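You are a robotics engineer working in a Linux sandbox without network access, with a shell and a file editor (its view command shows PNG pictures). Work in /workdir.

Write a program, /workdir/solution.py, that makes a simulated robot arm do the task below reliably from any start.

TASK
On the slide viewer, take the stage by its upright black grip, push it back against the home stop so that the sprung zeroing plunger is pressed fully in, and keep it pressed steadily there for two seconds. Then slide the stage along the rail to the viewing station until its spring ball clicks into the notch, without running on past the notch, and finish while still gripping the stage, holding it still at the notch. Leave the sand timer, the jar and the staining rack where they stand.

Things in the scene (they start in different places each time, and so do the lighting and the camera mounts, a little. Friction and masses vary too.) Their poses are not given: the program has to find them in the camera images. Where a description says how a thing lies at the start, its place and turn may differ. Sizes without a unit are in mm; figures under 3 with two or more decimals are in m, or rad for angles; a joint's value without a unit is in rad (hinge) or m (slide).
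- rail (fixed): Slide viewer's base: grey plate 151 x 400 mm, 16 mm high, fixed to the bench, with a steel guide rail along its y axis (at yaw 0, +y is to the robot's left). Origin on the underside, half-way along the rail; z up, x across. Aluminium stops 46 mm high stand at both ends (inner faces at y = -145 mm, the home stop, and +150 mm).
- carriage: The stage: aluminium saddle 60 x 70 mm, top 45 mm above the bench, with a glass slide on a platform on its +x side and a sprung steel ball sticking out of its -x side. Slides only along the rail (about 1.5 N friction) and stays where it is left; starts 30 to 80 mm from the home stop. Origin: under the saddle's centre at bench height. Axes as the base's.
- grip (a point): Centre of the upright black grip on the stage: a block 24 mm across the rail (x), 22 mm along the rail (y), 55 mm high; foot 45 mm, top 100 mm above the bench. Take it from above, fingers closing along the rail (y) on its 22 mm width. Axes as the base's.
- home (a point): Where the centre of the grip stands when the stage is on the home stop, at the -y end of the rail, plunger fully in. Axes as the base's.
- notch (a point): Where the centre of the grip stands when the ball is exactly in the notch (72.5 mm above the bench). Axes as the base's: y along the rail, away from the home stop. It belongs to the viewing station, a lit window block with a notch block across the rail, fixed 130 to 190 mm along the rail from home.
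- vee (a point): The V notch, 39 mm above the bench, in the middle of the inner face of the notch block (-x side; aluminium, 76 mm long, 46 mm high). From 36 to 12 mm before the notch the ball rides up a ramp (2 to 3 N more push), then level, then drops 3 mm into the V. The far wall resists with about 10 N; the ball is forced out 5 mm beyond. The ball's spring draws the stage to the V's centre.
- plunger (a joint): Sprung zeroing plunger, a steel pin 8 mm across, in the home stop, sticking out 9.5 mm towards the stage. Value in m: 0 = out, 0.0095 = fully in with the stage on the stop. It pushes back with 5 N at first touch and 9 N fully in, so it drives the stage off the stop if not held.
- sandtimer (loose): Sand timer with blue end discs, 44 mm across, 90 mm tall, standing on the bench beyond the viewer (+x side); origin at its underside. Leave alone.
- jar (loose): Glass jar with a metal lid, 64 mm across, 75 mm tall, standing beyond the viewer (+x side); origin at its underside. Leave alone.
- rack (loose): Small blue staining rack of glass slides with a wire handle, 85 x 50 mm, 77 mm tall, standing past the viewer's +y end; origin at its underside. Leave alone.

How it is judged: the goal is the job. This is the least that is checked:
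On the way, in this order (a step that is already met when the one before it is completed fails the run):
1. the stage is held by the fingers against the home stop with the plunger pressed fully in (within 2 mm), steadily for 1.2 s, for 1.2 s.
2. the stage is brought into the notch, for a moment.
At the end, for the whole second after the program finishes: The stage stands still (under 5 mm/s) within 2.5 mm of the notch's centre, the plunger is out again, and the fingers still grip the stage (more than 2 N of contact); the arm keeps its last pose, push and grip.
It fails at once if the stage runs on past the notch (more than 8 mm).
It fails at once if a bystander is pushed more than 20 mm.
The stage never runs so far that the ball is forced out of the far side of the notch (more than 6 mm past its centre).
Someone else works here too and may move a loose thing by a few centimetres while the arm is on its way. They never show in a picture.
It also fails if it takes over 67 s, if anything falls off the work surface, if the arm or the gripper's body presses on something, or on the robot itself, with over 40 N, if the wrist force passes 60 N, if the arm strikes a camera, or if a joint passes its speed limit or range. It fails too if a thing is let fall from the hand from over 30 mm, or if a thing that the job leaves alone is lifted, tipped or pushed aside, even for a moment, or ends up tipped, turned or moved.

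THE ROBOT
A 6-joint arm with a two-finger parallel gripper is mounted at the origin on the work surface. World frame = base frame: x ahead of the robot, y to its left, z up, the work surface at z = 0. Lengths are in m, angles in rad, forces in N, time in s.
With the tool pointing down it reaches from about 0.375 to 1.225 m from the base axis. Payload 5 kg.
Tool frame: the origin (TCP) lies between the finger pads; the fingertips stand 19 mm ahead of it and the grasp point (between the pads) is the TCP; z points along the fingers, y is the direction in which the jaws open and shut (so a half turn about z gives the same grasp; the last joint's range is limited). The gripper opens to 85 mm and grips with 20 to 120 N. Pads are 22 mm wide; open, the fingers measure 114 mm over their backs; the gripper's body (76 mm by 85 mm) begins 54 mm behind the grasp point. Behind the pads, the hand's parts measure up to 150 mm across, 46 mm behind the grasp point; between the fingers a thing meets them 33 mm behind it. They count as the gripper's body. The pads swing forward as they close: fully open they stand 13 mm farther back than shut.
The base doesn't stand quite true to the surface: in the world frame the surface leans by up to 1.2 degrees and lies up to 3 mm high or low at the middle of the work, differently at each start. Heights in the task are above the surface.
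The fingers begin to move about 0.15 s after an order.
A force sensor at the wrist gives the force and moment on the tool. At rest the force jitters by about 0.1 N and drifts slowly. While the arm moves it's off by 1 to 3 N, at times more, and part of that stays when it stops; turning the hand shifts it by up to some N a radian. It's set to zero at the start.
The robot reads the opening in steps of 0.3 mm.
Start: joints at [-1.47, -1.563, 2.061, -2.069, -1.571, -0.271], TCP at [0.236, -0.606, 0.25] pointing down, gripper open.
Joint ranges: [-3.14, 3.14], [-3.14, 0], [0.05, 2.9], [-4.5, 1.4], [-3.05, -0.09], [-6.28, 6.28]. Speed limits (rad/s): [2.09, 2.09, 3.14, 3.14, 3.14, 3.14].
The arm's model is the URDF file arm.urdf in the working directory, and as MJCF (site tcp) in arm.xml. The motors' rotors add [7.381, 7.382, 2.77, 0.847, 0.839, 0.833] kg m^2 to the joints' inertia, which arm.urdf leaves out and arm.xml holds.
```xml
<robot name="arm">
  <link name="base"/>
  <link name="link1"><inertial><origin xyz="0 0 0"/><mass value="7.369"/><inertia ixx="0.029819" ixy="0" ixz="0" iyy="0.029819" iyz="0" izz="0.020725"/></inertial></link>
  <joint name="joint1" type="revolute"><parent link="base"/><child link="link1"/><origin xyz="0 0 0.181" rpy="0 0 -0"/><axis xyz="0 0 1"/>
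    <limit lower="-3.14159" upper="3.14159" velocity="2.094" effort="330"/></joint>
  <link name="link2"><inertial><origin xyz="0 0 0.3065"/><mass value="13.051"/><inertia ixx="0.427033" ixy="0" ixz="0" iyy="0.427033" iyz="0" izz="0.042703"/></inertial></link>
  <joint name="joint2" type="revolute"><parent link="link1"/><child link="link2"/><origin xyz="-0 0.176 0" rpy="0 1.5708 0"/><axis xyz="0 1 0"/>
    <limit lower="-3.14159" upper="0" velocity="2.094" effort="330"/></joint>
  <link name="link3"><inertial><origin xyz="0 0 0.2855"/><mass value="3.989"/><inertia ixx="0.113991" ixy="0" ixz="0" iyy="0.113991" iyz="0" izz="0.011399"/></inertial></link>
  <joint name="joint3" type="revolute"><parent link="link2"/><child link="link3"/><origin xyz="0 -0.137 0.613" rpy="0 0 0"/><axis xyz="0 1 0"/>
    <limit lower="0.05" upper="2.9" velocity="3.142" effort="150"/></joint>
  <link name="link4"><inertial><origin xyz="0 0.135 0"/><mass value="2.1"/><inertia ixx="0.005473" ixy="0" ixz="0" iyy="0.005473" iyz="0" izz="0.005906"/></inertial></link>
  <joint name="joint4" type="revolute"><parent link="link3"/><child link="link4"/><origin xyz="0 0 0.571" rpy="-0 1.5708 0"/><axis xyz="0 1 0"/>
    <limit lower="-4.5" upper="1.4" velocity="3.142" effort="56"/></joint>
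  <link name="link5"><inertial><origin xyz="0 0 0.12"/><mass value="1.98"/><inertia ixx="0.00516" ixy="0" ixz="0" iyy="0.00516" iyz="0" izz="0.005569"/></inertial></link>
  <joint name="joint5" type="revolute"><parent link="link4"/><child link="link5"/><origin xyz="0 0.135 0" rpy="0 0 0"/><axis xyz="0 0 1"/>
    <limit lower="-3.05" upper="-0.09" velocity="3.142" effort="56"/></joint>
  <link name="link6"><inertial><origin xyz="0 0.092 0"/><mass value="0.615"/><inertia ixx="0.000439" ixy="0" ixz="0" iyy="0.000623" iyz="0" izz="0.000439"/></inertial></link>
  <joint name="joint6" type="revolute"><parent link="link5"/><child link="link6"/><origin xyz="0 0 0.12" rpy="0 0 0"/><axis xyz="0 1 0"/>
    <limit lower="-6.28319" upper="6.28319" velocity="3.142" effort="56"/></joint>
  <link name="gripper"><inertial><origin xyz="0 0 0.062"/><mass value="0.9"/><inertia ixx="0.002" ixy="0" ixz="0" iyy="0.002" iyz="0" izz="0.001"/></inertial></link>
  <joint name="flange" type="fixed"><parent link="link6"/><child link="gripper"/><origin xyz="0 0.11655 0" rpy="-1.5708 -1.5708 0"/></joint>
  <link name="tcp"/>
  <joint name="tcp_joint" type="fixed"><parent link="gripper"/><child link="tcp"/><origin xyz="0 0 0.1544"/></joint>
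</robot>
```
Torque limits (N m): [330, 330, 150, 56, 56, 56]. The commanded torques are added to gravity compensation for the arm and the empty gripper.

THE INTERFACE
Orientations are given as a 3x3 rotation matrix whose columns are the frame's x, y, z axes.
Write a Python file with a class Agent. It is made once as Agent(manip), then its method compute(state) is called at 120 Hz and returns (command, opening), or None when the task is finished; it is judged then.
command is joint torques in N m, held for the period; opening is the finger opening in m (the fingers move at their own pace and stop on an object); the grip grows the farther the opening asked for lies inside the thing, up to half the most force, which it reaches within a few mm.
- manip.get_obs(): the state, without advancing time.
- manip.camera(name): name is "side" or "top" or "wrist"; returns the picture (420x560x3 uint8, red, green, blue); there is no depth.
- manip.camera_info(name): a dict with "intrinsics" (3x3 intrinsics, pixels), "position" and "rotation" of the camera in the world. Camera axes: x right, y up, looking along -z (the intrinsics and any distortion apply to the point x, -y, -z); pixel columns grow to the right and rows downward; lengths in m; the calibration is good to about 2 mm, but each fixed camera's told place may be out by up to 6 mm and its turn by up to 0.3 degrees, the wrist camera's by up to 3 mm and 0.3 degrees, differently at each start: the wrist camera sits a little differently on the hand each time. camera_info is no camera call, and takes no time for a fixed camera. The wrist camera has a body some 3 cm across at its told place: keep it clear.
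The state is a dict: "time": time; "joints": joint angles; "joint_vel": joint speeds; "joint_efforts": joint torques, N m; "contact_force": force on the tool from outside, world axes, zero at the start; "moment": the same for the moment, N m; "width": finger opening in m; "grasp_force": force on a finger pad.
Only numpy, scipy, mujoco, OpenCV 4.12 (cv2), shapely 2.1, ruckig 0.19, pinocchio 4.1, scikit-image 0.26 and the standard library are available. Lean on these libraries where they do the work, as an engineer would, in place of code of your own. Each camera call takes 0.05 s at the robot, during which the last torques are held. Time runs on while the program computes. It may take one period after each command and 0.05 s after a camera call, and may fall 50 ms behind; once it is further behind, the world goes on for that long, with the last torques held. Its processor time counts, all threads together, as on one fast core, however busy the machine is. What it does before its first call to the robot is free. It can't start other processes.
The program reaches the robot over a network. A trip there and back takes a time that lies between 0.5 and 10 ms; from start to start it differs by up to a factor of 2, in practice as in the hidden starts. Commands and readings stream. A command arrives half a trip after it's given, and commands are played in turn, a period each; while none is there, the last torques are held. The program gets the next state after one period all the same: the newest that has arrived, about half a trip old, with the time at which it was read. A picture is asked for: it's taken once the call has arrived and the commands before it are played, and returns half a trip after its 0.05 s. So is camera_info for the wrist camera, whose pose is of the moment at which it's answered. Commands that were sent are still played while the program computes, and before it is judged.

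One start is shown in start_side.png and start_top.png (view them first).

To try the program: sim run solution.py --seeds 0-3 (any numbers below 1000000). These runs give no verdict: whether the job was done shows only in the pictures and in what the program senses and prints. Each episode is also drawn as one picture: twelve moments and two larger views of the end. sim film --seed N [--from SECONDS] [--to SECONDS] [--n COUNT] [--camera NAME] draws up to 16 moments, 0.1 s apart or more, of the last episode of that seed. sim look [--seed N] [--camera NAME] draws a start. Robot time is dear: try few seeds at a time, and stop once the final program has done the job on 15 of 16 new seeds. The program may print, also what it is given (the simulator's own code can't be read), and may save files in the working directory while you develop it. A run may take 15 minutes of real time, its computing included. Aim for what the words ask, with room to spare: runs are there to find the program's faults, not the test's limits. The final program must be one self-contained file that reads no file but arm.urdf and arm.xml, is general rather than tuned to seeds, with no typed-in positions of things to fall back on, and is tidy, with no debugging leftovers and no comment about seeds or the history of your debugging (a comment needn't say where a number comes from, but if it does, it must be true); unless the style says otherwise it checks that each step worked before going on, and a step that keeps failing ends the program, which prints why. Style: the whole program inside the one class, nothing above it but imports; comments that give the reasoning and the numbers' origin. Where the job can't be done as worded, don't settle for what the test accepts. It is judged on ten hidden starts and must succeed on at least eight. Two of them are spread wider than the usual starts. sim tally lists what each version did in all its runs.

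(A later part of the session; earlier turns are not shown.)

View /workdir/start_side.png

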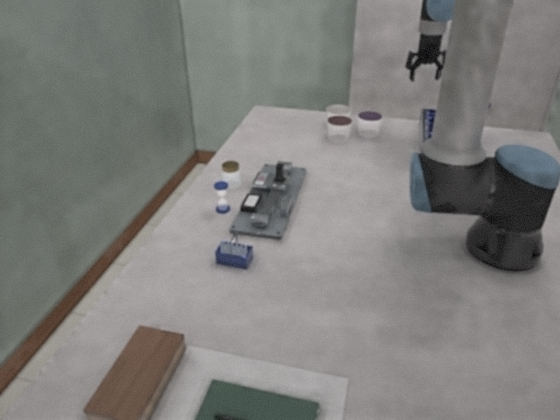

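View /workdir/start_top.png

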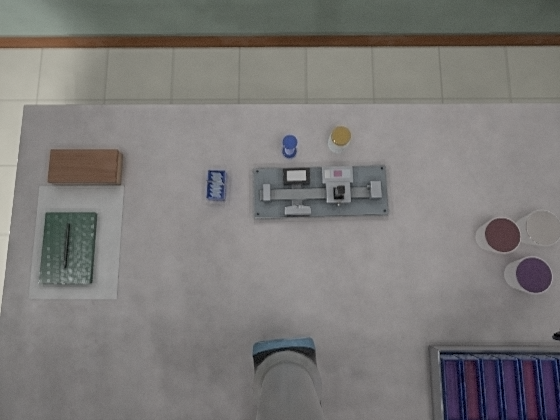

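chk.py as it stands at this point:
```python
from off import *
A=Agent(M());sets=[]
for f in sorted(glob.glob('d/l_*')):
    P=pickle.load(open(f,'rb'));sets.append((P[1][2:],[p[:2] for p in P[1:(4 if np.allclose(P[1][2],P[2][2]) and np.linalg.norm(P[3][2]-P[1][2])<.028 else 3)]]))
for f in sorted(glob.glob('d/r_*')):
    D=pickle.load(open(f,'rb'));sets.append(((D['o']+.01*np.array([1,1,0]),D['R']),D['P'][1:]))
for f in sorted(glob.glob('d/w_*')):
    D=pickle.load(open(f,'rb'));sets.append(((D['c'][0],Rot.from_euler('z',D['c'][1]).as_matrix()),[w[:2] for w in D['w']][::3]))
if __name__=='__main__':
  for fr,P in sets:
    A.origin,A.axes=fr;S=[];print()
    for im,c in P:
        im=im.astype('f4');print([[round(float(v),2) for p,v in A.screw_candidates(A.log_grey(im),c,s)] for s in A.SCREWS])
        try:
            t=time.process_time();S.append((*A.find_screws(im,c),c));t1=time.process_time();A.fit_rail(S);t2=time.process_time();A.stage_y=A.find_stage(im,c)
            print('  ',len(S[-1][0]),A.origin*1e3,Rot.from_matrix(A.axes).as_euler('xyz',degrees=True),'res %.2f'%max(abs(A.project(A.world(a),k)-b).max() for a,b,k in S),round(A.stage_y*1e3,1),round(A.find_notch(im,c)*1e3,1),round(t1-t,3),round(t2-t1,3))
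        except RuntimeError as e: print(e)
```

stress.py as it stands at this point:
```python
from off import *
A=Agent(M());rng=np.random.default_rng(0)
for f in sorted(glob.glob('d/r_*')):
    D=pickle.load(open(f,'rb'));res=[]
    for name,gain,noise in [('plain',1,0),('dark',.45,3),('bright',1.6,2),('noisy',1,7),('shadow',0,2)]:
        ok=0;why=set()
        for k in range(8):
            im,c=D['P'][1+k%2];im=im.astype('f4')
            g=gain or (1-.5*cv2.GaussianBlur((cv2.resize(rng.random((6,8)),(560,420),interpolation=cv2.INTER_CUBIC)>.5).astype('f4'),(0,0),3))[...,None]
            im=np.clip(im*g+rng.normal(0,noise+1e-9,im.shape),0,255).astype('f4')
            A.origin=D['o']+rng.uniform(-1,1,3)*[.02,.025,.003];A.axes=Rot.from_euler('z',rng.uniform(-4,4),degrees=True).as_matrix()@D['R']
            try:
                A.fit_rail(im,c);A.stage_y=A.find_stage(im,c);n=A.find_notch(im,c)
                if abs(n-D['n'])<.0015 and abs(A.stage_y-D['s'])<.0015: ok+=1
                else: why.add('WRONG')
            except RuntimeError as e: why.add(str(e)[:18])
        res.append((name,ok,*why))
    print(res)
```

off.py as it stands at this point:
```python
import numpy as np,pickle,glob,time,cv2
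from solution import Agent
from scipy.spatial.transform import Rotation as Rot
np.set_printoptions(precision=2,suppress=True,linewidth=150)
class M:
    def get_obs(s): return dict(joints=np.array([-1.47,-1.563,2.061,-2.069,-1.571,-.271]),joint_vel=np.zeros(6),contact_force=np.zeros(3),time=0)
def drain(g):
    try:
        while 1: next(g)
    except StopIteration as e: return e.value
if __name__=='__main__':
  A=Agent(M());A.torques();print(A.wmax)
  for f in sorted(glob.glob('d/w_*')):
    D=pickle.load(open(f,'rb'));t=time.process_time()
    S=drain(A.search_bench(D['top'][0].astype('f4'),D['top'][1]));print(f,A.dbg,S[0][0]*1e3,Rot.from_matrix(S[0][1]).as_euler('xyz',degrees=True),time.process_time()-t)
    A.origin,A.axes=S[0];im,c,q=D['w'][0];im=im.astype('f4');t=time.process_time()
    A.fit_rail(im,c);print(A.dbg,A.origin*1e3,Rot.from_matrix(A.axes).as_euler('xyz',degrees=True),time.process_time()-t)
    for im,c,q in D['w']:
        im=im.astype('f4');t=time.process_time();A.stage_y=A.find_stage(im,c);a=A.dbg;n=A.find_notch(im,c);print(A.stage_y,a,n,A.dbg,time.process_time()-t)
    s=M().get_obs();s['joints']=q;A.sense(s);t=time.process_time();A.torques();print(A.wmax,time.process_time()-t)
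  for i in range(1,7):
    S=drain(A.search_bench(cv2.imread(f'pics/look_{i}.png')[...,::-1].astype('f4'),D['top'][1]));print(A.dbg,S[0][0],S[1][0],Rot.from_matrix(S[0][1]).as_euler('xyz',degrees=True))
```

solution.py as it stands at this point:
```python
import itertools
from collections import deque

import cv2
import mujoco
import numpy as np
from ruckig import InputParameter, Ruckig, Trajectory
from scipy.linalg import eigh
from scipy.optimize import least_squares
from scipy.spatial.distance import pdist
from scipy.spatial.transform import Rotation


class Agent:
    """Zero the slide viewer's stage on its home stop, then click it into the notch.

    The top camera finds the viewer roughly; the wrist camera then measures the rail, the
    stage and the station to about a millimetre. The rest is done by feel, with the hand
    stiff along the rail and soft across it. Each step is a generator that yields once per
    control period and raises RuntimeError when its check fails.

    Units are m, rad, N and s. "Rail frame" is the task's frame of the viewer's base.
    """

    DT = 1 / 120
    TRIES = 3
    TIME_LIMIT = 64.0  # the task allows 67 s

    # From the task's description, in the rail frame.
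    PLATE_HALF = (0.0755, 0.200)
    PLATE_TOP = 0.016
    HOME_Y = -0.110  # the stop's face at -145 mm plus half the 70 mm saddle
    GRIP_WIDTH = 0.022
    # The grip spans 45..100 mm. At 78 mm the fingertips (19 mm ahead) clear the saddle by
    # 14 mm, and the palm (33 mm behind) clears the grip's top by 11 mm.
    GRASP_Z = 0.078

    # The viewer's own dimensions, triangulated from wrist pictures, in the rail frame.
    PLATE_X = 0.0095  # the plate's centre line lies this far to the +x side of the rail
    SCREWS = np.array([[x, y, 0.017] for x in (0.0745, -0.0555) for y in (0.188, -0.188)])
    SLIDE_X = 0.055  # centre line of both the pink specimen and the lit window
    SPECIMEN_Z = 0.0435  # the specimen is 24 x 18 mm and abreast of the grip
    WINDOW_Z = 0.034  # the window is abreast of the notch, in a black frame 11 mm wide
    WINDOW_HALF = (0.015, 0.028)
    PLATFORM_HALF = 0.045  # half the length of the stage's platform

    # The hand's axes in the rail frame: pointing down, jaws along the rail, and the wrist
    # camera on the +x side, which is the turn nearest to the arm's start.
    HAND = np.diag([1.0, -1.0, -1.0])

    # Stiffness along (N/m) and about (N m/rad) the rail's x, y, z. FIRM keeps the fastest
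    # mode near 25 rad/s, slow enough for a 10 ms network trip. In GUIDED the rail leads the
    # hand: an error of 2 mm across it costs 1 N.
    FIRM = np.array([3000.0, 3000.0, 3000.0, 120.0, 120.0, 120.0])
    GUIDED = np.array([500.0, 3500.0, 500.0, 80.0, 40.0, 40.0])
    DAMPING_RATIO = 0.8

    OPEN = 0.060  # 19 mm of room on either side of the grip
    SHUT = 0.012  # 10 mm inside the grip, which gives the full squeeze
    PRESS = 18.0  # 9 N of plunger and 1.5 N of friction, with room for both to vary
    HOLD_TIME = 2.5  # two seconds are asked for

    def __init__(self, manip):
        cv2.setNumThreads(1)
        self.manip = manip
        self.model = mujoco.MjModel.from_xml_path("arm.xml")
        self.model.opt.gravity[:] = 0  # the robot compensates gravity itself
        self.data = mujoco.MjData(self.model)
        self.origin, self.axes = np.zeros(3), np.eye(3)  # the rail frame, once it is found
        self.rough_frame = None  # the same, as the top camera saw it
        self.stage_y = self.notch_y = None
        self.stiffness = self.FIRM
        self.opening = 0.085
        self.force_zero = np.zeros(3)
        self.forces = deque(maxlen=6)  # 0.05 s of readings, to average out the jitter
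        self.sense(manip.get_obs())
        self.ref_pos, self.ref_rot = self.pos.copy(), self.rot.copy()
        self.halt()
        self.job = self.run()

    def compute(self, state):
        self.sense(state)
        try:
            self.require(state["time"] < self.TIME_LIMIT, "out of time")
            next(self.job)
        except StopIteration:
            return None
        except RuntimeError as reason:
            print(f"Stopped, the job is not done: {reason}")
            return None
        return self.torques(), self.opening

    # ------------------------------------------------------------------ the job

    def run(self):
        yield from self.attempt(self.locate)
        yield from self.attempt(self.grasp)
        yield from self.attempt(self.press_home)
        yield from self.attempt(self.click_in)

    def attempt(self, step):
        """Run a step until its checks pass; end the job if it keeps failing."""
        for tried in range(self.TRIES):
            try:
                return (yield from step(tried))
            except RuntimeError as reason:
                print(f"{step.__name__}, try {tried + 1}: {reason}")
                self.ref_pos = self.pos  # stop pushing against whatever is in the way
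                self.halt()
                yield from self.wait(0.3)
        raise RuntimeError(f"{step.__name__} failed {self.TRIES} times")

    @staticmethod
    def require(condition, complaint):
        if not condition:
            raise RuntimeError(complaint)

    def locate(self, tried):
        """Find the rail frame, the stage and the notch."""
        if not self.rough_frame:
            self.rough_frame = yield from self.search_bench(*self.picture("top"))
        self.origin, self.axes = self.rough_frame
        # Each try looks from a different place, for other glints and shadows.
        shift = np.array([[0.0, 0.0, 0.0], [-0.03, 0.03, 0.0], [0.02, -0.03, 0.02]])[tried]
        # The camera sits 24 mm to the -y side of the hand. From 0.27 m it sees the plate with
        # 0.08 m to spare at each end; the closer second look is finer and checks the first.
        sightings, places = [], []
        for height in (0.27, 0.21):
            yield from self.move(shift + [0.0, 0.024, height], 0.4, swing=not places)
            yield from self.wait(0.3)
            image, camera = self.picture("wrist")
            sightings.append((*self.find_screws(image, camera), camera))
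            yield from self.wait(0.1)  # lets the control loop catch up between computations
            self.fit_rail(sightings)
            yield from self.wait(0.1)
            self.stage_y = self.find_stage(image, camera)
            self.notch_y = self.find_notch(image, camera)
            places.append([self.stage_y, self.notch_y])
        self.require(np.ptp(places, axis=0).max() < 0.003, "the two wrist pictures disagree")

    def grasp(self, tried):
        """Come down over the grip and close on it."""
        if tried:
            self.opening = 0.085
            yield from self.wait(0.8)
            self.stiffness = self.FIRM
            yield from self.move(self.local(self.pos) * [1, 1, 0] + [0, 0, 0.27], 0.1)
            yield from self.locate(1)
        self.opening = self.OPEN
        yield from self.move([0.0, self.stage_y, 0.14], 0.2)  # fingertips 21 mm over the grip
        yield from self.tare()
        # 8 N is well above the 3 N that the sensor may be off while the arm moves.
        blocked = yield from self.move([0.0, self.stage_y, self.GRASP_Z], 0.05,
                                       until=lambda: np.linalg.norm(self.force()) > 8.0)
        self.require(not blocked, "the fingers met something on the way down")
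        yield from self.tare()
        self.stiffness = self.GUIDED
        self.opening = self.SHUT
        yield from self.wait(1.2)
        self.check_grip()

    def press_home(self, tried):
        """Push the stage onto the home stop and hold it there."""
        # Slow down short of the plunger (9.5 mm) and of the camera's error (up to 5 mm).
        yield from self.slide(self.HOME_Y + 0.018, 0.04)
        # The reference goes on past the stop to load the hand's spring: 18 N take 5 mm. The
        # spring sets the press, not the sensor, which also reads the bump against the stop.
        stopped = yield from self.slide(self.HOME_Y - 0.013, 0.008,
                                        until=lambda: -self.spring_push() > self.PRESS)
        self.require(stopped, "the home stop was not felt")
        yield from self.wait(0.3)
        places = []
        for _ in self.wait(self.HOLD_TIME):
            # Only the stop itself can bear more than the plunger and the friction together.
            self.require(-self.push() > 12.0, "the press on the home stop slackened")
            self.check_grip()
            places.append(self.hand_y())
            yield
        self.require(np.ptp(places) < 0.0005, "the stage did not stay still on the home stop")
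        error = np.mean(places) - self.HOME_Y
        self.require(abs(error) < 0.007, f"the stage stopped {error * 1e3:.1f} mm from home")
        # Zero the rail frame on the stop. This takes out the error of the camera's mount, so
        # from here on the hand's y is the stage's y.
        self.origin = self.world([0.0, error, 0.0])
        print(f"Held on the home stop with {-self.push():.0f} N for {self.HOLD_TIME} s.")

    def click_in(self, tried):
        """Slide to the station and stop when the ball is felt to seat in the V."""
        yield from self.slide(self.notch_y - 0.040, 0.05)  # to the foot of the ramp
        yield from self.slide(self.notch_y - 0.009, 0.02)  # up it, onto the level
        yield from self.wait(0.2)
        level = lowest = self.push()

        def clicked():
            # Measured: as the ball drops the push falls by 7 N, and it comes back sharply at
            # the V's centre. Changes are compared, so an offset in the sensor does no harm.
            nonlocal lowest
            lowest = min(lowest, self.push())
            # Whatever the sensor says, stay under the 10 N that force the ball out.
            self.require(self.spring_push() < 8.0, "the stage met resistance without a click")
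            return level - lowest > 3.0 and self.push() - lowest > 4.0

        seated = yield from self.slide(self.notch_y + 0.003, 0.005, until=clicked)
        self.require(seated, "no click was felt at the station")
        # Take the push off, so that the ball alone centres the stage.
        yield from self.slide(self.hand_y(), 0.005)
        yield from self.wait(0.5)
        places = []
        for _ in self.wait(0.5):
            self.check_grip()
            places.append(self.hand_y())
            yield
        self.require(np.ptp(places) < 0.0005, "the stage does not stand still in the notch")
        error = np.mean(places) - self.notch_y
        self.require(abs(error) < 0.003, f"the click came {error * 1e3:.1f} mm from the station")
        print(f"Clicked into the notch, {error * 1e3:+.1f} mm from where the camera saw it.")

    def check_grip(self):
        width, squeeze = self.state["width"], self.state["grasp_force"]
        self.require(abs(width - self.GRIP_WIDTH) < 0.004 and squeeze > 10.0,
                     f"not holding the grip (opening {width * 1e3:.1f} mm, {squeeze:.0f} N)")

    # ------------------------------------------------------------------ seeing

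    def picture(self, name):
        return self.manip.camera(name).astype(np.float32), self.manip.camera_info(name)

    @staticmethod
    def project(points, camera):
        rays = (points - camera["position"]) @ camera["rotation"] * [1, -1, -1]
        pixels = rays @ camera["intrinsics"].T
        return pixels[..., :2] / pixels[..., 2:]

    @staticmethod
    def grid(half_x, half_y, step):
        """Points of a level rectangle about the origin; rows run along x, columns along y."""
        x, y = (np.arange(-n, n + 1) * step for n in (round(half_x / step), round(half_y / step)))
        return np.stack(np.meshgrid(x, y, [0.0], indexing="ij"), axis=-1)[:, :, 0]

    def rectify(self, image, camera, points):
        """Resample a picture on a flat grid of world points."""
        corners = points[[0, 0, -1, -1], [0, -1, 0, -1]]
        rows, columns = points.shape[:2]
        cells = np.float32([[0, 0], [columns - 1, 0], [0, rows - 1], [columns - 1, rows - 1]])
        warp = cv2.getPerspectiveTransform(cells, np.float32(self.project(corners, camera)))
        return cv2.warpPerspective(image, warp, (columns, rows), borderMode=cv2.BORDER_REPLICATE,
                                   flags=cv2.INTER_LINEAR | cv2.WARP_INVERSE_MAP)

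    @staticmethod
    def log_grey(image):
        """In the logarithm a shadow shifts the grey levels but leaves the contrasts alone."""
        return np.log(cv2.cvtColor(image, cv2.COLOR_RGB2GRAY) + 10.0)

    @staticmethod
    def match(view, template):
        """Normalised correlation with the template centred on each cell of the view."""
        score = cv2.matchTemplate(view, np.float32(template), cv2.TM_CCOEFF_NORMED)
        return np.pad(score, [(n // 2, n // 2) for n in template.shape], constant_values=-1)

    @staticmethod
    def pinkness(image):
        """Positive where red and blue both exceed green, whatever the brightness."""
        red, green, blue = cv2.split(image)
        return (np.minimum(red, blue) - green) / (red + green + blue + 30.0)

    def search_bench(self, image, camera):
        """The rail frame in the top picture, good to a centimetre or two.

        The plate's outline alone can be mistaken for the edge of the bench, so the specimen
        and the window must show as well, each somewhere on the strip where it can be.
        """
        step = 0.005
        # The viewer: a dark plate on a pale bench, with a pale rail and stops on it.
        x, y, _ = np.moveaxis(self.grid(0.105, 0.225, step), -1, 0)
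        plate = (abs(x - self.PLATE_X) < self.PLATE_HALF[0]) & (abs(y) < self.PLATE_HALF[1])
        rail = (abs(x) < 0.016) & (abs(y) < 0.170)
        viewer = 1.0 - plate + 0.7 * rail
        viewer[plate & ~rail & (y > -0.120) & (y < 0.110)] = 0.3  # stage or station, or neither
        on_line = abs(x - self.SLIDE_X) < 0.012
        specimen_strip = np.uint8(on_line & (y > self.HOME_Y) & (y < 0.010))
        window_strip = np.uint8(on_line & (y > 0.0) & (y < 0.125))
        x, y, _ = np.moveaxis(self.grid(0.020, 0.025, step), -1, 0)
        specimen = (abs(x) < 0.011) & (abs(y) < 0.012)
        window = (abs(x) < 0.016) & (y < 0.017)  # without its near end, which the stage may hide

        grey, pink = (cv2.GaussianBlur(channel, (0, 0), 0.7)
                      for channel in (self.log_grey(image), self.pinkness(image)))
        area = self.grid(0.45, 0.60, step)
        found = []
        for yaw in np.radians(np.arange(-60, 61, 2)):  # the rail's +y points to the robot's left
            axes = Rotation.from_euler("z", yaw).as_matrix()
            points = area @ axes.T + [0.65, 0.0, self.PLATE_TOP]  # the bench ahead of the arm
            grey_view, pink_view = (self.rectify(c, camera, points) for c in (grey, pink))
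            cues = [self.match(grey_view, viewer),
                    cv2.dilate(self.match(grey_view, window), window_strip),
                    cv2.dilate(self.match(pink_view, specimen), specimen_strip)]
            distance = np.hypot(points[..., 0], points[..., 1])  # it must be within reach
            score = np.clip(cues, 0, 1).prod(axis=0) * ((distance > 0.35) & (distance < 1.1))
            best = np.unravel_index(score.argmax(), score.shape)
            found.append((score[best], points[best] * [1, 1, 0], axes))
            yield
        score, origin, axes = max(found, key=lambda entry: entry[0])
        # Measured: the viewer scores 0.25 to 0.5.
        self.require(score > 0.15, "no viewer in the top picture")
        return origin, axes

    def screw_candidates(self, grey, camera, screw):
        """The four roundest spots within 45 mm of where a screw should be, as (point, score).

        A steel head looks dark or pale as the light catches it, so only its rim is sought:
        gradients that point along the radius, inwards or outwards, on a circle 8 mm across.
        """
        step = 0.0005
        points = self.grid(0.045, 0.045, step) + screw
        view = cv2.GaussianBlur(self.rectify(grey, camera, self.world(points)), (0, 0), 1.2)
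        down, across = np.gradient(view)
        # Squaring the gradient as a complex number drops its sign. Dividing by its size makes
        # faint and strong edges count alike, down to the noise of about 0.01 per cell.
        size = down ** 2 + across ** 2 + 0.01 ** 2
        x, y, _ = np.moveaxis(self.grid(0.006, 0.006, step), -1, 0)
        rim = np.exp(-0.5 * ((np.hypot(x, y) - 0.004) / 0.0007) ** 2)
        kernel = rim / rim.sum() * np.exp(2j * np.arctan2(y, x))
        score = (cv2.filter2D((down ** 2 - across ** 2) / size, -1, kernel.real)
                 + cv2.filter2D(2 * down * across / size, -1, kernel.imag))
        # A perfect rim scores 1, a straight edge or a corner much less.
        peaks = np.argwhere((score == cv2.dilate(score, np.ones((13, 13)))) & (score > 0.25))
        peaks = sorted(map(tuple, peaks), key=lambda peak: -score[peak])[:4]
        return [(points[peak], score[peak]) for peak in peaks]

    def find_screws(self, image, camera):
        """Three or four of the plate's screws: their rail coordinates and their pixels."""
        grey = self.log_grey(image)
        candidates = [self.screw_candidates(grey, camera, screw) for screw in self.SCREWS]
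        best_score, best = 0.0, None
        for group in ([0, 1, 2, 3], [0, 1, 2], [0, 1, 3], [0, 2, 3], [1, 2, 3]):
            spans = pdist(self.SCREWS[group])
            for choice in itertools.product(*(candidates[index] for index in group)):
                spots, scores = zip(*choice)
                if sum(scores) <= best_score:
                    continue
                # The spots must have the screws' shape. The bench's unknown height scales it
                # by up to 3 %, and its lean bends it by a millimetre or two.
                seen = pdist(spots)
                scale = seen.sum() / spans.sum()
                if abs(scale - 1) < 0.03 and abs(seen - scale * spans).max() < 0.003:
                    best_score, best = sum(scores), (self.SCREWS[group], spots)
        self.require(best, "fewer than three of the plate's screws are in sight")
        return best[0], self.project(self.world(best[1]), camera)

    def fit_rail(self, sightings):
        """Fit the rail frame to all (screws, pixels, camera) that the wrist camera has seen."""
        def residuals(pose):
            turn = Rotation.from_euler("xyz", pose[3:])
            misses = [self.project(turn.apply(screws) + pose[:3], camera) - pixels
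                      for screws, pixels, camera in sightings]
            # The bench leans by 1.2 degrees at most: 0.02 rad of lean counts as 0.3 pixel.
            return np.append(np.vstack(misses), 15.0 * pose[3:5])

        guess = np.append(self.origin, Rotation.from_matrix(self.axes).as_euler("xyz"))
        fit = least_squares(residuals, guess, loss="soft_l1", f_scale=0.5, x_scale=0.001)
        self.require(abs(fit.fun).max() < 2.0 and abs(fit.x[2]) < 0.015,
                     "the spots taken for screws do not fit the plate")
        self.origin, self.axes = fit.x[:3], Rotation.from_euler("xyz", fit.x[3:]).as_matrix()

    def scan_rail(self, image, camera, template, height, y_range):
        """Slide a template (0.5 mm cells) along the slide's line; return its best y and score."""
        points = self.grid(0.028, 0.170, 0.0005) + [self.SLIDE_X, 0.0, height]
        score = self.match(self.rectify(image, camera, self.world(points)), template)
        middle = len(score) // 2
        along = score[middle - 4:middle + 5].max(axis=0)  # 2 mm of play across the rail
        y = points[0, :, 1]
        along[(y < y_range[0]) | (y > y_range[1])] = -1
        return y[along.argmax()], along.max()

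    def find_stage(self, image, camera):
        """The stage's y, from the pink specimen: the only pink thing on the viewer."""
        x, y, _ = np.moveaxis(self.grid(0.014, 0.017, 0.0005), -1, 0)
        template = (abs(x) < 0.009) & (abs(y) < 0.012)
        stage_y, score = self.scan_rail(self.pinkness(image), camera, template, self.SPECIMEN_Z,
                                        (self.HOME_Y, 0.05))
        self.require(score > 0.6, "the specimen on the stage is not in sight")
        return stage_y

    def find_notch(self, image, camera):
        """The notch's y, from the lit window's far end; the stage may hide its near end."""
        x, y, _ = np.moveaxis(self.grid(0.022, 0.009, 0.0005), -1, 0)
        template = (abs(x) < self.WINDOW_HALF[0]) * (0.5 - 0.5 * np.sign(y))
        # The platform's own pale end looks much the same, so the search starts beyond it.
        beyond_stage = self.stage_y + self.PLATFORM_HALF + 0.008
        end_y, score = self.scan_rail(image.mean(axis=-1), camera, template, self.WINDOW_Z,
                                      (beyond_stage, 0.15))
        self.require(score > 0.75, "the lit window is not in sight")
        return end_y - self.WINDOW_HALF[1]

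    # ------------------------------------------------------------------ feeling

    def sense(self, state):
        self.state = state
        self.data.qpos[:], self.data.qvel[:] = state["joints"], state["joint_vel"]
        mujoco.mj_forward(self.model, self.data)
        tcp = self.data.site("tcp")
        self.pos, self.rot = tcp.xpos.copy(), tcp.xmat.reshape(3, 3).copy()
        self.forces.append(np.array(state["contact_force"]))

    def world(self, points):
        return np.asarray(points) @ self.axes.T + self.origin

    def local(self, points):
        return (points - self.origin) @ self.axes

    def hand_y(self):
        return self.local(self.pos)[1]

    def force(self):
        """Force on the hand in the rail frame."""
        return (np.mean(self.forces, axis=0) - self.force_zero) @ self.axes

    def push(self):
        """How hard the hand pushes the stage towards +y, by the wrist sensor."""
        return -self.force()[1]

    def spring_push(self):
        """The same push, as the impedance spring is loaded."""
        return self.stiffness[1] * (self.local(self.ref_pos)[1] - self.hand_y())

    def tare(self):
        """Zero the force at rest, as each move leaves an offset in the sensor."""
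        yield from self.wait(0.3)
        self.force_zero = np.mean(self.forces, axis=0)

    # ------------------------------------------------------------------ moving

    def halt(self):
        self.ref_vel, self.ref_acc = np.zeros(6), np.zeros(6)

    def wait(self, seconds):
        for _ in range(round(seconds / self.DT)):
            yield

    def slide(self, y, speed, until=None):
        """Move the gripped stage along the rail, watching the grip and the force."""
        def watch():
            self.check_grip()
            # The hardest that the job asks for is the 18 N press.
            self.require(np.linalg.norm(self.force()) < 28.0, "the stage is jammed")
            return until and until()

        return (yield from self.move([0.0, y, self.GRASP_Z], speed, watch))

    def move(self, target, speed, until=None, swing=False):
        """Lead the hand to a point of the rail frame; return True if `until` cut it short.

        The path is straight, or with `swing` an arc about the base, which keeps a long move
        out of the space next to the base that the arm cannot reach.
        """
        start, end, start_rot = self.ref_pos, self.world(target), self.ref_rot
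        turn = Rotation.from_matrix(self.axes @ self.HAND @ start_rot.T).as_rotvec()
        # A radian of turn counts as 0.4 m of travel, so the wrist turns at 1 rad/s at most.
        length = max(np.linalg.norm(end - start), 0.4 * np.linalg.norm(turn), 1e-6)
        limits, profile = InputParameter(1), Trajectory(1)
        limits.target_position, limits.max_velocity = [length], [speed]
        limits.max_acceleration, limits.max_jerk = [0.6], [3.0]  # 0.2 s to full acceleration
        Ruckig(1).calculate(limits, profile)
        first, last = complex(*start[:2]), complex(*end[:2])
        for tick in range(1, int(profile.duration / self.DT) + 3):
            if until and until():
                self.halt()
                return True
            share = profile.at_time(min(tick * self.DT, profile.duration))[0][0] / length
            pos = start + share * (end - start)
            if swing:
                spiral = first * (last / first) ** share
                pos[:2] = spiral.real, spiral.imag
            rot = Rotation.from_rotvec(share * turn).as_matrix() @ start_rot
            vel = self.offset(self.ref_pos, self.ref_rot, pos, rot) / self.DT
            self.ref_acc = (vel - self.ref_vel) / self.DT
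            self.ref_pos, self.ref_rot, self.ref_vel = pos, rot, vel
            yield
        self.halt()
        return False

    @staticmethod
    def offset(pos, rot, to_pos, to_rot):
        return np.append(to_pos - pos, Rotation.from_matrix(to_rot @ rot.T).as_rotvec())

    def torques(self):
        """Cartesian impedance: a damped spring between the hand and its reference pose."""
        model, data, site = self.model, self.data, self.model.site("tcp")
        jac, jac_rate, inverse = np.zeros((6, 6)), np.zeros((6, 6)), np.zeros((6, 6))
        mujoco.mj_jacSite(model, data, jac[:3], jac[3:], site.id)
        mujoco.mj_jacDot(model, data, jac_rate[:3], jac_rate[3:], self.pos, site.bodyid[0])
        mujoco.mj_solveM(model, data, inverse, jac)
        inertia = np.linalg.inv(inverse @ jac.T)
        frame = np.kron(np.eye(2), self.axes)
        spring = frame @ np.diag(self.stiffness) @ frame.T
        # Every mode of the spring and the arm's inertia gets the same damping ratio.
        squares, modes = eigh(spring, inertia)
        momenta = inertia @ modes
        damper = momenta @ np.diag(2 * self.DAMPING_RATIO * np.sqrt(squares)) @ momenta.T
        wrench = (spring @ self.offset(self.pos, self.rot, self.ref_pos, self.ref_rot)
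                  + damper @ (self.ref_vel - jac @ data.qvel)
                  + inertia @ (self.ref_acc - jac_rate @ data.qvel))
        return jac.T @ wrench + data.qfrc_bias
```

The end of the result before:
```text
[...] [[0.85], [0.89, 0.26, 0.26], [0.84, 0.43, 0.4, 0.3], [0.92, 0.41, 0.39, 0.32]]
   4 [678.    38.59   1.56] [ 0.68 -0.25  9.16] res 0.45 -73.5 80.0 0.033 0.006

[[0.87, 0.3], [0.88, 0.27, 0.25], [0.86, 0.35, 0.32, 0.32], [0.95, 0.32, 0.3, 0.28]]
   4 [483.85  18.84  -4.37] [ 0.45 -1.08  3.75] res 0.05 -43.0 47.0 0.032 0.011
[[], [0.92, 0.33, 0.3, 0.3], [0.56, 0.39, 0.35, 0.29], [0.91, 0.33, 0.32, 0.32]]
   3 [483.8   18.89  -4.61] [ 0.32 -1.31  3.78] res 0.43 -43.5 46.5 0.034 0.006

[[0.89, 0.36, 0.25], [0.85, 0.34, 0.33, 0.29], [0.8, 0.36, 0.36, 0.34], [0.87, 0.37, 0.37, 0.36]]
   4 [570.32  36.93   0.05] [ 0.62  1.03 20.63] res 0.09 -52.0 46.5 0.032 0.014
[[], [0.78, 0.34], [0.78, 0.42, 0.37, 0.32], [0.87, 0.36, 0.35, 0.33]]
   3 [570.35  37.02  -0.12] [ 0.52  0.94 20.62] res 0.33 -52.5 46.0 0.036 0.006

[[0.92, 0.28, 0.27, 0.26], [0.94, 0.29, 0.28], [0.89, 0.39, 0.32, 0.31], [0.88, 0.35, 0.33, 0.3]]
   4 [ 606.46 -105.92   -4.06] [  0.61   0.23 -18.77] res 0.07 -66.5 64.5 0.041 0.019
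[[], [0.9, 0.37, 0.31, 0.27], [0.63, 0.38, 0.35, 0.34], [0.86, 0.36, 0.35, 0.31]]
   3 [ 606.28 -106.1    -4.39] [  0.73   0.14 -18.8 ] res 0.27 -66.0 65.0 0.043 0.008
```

```bash
cd /workdir; cat > stress.py <<'E'
from chk import *
rng=np.random.default_rng(0)
def see(P,mod):
    S=[]
    for im,c in P[:2]:
        im=mod(im.astype('f4'),c);S.append((*A.find_screws(im,c),c));A.fit_rail(S);A.stage_y=A.find_stage(im,c);n=A.find_notch(im,c)
    return np.array([A.stage_y,n])
for fr,P in sets[:6]:
    A.origin,A.axes=fr;ref=see(P,lambda i,c:i);o,R=A.origin,A.axes;res=[]
    for name,gain,noise in [('dark',.45,3),('bright',1.6,2),('noisy',1,7),('shadow',0,2),('hide',1,1)]:
        ok=0;why=set();w=0;wp=0
        for k in range(8):
            def mod(im,c):
                if name=='hide':
                    m=np.zeros(im.shape[:2],'u1');cv2.circle(m,tuple(A.project(R@A.SCREWS[k%4]+o,c).round().astype(int).tolist()),7,1,-1);im=cv2.inpaint(im.astype('u1'),m,2,0).astype('f4')
                g=gain or (1-.5*cv2.GaussianBlur((cv2.resize(rng.random((6,8)),(560,420),interpolation=cv2.INTER_CUBIC)>.5).astype('f4'),(0,0),3))[...,None]
                return np.clip(im*g+rng.normal(0,noise,im.shape),0,255).astype('f4')
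            A.origin=o+rng.uniform(-1,1,3)*[.02,.025,.003];A.axes=Rot.from_euler('z',rng.uniform(-4,4),degrees=True).as_matrix()@R
            try: w=max(w,abs(see(P,mod)-ref).max());wp=max(wp,abs(A.origin-o).max());ok+=1
            except RuntimeError as e: why.add(str(e)[:18])
        res.append((name,ok,round(float(w)*1e3,1),round(float(wp)*1e3,1),*why))
    print(res)
E
python stress.py; python - <<'E'
import sys;sys.path.insert(0,'/workdir')
from off import *
A=Agent(M());c=pickle.load(open('d/w_0.5652.pk','rb'))['top'][1]
print([drain(A.search_bench(cv2.imread(f'pics/look_{i}.png')[...,::-1].astype('f4'),c))[0][:2].round(2).tolist() for i in list(range(1,7))+list(range(8,32))])
E
sim run solution.py --seeds 108-109
```

```text
[('dark', 8, 0.5, 0.4), ('bright', 8, 0.5, 0.3), ('noisy', 8, 1.0, 0.4), ('shadow', 8, 0.5, 0.3), ('hide', 8, 1.0, 0.5)]
[('dark', 8, 1.5, 0.9), ('bright', 8, 0.5, 0.2), ('noisy', 7, 1.0, 0.6, 'the spots taken fo'), ('shadow', 8, 1.0, 0.4), ('hide', 8, 0.5, 0.6)]
[('dark', 8, 0.5, 0.2), ('bright', 8, 0.5, 0.2), ('noisy', 8, 0.5, 0.5), ('shadow', 8, 0.5, 0.3), ('hide', 8, 0.5, 0.4)]
[('dark', 8, 0.5, 0.3), ('bright', 8, 1.0, 0.5), ('noisy', 8, 1.0, 0.5), ('shadow', 8, 1.0, 0.4), ('hide', 8, 1.0, 0.5)]
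[('dark', 8, 0.5, 0.2), ('bright', 8, 0.5, 0.2), ('noisy', 8, 0.5, 0.3), ('shadow', 8, 0.5, 0.2), ('hide', 8, 3.5, 2.2)]
[('dark', 8, 0.5, 0.4), ('bright', 8, 0.5, 0.4), ('noisy', 8, 0.5, 0.3), ('shadow', 8, 106.0, 0.3), ('hide', 6, 2.5, 2.2, 'the spots taken fo')]
[[0.56, 0.04], [0.6, -0.09], [0.5, 0.0], [0.49, -0.01], [0.48, 0.1], [0.56, 0.02], [0.72, -0.07], [0.52, -0.06], [0.62, -0.03], [0.6, 0.11], [0.58, -0.0], [0.69, 0.1], [0.52, -0.14], [0.58, -0.01], [0.54, 0.03], [0.54, 0.16], [0.55, -0.05], [0.45, -0.03], [0.56, -0.07], [0.68, 0.12], [0.5, -0.16], [0.56, -0.13], [0.67, 0.03], [0.56, -0.0], [0.6, -0.04], [0.47, 0.03], [0.64, -0.06], [0.61, -0.06], [0.54, 0.08], [0.53, 0.09]]
seed 108: ran (24.67 s)
  peaks (forces smoothed over 0.04 s; joint_speed as a share of its limit): {'wrist_N': 20.7, 'joint_speed': 0.31}
  printed:
    Held on the home stop with 18 N for 2.5 s.
    Clicked into the notch, -1.2 mm from where the camera saw it.
seed 109: ran (24.83 s)
  peaks (forces smoothed over 0.04 s; joint_speed as a share of its limit): {'wrist_N': 20.82, 'joint_speed': 0.32}
  printed:
    Held on the home stop with 18 N for 2.5 s.
    Clicked into the notch, -1.1 mm from where the camera saw it.
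seed 108 drawn, picture: /workdir/pics/film_25_108.png
seed 109 drawn, picture: /workdir/pics/film_25_109.png
2 run
```

```bash
cd /workdir; python - <<'E'
s=open('solution.py').read()
s=s.replace("WINDOW_HALF = (0.015, 0.028)","WINDOW_HALF = (0.015, 0.0283)")
a=s.index("        # The platform's own pale end"); b=s.index('        self.require(score > 0.75')
s=s[:a]+'''        # The station stands 130 to 190 mm from home; 25 mm more are searched on either side.
        near, far = self.HOME_Y + np.array([0.105, 0.215]) + self.WINDOW_HALF[1]
        # The platform's own pale end looks much the same, so the search starts beyond it.
        near = max(near, self.stage_y + self.PLATFORM_HALF + 0.008)
        end_y, score = self.scan_rail(image.mean(axis=-1), camera, template, self.WINDOW_Z,
                                      (near, far))
'''+s[b:]
s=s.replace("(score > 0.25))","(score > 0.40))").replace("# A perfect rim scores 1, a straight edge or a corner much less.","# Measured: a dark head scores 0.8, a glinting one 0.5, and clutter mostly under 0.4.")
open('solution.py','w').write(s)
E
python stress.py; awk 'length>100' solution.py
```

```text
[('dark', 8, 0.5, 0.4), ('bright', 8, 0.5, 0.3), ('noisy', 8, 1.0, 0.4), ('shadow', 8, 0.5, 0.3), ('hide', 8, 1.0, 0.5)]
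[('dark', 8, 1.5, 0.9), ('bright', 8, 0.5, 0.2), ('noisy', 7, 1.0, 0.6, 'the spots taken fo'), ('shadow', 8, 1.0, 0.4), ('hide', 8, 0.5, 0.6)]
[('dark', 8, 0.5, 0.2), ('bright', 8, 0.5, 0.2), ('noisy', 8, 0.5, 0.5), ('shadow', 8, 0.5, 0.3), ('hide', 8, 0.5, 0.4)]
[('dark', 8, 0.5, 0.3), ('bright', 8, 1.0, 0.5), ('noisy', 8, 1.0, 0.5), ('shadow', 8, 1.0, 0.4), ('hide', 8, 1.0, 0.5)]
[('dark', 8, 0.5, 0.2), ('bright', 8, 0.5, 0.2), ('noisy', 8, 0.5, 0.3), ('shadow', 8, 0.5, 0.2), ('hide', 8, 1.0, 0.5)]
[('dark', 8, 0.5, 0.4), ('bright', 8, 0.5, 0.4), ('noisy', 8, 0.5, 0.3), ('shadow', 8, 1.0, 0.3), ('hide', 8, 1.0, 0.5)]
```

```bash
cd /workdir; sim run solution.py --seeds 200-207 | grep -v drawn
```

```text
seed 200: ran (25.28 s)
  peaks (forces smoothed over 0.04 s; joint_speed as a share of its limit): {'wrist_N': 20.48, 'joint_speed': 0.31}
  printed:
    Held on the home stop with 18 N for 2.5 s.
    Clicked into the notch, -0.4 mm from where the camera saw it.
seed 201: ran (25.82 s)
  peaks (forces smoothed over 0.04 s; joint_speed as a share of its limit): {'wrist_N': 20.49, 'joint_speed': 0.32}
  printed:
    Held on the home stop with 18 N for 2.5 s.
    Clicked into the notch, -0.3 mm from where the camera saw it.
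seed 202: ran (24.73 s)
  peaks (forces smoothed over 0.04 s; joint_speed as a share of its limit): {'wrist_N': 20.25, 'joint_speed': 0.31}
  printed:
    Held on the home stop with 18 N for 2.5 s.
    Clicked into the notch, -0.6 mm from where the camera saw it.
seed 203: ran (25.78 s)
  peaks (forces smoothed over 0.04 s; joint_speed as a share of its limit): {'wrist_N': 20.19, 'joint_speed': 0.31}
  printed:
    Held on the home stop with 19 N for 2.5 s.
    Clicked into the notch, -0.8 mm from where the camera saw it.
seed 204: ran (25.79 s)
  peaks (forces smoothed over 0.04 s; joint_speed as a share of its limit): {'wrist_N': 20.87, 'joint_speed': 0.32}
  printed:
    Held on the home stop with 19 N for 2.5 s.
    Clicked into the notch, -0.4 mm from where the camera saw it.
seed 205: ran (24.77 s)
  peaks (forces smoothed over 0.04 s; joint_speed as a share of its limit): {'wrist_N': 21.12, 'joint_speed': 0.32}
  printed:
    Held on the home stop with 18 N for 2.5 s.
    Clicked into the notch, -0.9 mm from where the camera saw it.
seed 206: ran (25.14 s)
  peaks (forces smoothed over 0.04 s; joint_speed as a share of its limit): {'wrist_N': 20.8, 'joint_speed': 0.32}
  printed:
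    Held on the home stop with 18 N for 2.5 s.
    Clicked into the notch, +0.4 mm from where the camera saw it.
seed 207: ran (25.86 s)
  peaks (forces smoothed over 0.04 s; joint_speed as a share of its limit): {'wrist_N': 20.59, 'joint_speed': 0.32}
  printed:
    Held on the home stop with 19 N for 2.5 s.
    Clicked into the notch, +0.3 mm from where the camera saw it.
8 run
```

```bash
cd /workdir; sim run solution.py --seeds 208-215 | grep -v drawn; sim tally; python - <<'E'
import cv2,glob,numpy as np
T=[]
for s in range(200,216):
    i=cv2.imread(glob.glob(f'/workdir/pics/film_*_{s}.png')[0])
    T.append(np.hstack([cv2.resize(i[675:,:600],(240,180),interpolation=cv2.INTER_AREA),cv2.resize(i[65:200,90:210],(160,180)),cv2.resize(i[515:650,990:1110],(160,180))]))
cv2.imwrite('/workdir/m.png',np.vstack([np.hstack(T[k:k+4]) for k in range(0,16,4)]))
E
```

View /workdir/m.png

```text
seed 208: ran (25.18 s)
  peaks (forces smoothed over 0.04 s; joint_speed as a share of its limit): {'wrist_N': 19.94, 'joint_speed': 0.31}
  printed:
    Held on the home stop with 19 N for 2.5 s.
    Clicked into the notch, -0.6 mm from where the camera saw it.
seed 209: ran (25.52 s)
  peaks (forces smoothed over 0.04 s; joint_speed as a share of its limit): {'wrist_N': 21.16, 'joint_speed': 0.32}
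  printed:
    Held on the home stop with 19 N for 2.5 s.
    Clicked into the notch, -0.0 mm from where the camera saw it.
seed 210: ran (25.57 s)
  peaks (forces smoothed over 0.04 s; joint_speed as a share of its limit): {'wrist_N': 20.22, 'joint_speed': 0.31}
  printed:
    Held on the home stop with 19 N for 2.5 s.
    Clicked into the notch, -0.5 mm from where the camera saw it.
seed 211: ran (25.47 s)
  peaks (forces smoothed over 0.04 s; joint_speed as a share of its limit): {'wrist_N': 20.78, 'joint_speed': 0.32}
  printed:
    Held on the home stop with 18 N for 2.5 s.
    Clicked into the notch, -0.3 mm from where the camera saw it.
seed 212: ran (24.43 s)
  peaks (forces smoothed over 0.04 s; joint_speed as a share of its limit): {'wrist_N': 20.12, 'joint_speed': 0.29}
  printed:
    Held on the home stop with 19 N for 2.5 s.
    Clicked into the notch, -0.6 mm from where the camera saw it.
seed 213: ran (25.89 s)
  peaks (forces smoothed over 0.04 s; joint_speed as a share of its limit): {'wrist_N': 20.53, 'joint_speed': 0.32}
  printed:
    Held on the home stop with 18 N for 2.5 s.
    Clicked into the notch, -0.4 mm from where the camera saw it.
seed 214: ran (25.54 s)
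  peaks (forces smoothed over 0.04 s; joint_speed as a share of its limit): {'wrist_N': 20.41, 'joint_speed': 0.33}
  printed:
    Held on the home stop with 19 N for 2.5 s.
    Clicked into the notch, -0.4 mm from where the camera saw it.
seed 215: ran (25.02 s)
  peaks (forces smoothed over 0.04 s; joint_speed as a share of its limit): {'wrist_N': 20.39, 'joint_speed': 0.27}
  printed:
    Held on the home stop with 18 N for 2.5 s.
    Clicked into the notch, -0.3 mm from where the camera saw it.
8 run
version 1, probe.py: 2 runs, on seeds 1-2; peak wrist force 0 N, highest fall 0 mm, largest shift of a thing to be left alone 0 mm
version 2, probe2.py: 3 runs, on seeds 1-3; peak wrist force 1 N, highest fall 0 mm, largest shift of a thing to be left alone 0 mm
version 3, dev.py: 2 runs, on seeds 12,31; peak wrist force 18 N, highest fall 0 mm, largest shift of a thing to be left alone 0 mm
version 4, dev.py: 4 runs, on seeds 40-43; peak wrist force 18 N, highest fall 0 mm, largest shift of a thing to be left alone 0 mm
version 5, solution.py: 10 runs, on seeds 100-109; peak wrist force 22 N, highest fall 0 mm, largest shift of a thing to be left alone 0 mm
version 6, look.py: 2 runs, on seeds 108-109; peak wrist force 1 N, highest fall 0 mm, largest shift of a thing to be left alone 0 mm
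version 7, solution.py: 2 runs, on seeds 108-109; peak wrist force 21 N, highest fall 0 mm, largest shift of a thing to be left alone 0 mm
version 8, solution.py as it stands: 16 runs, on seeds 200-215; peak wrist force 21 N, highest fall 0 mm, largest shift of a thing to be left alone 0 mm
```

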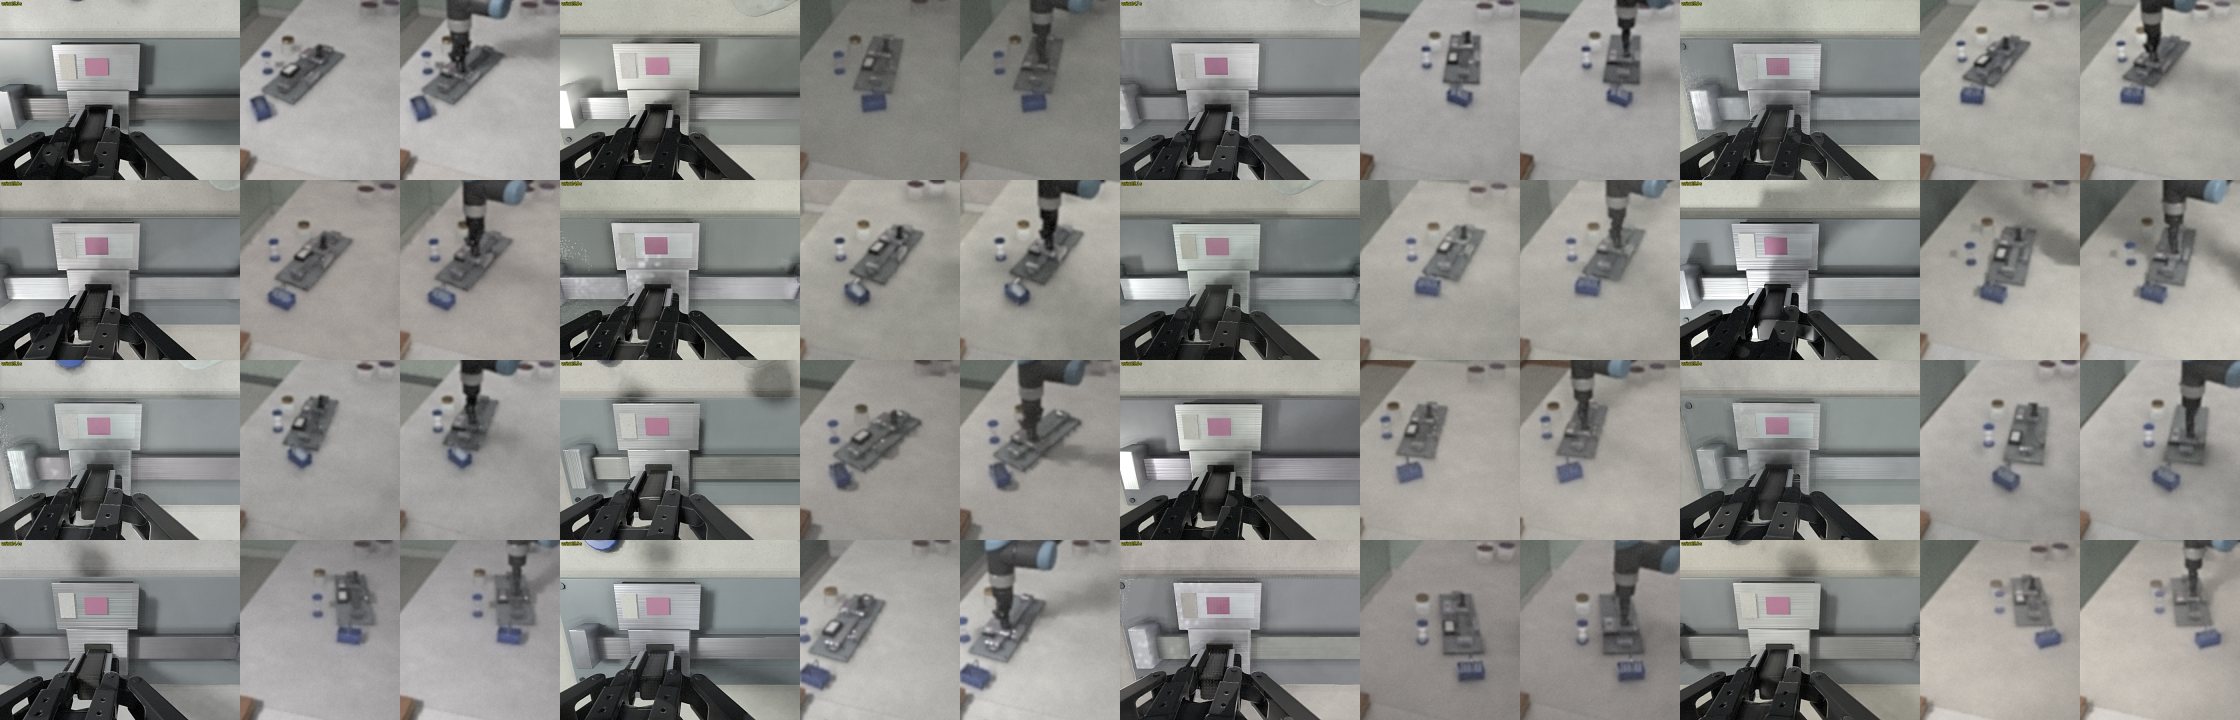

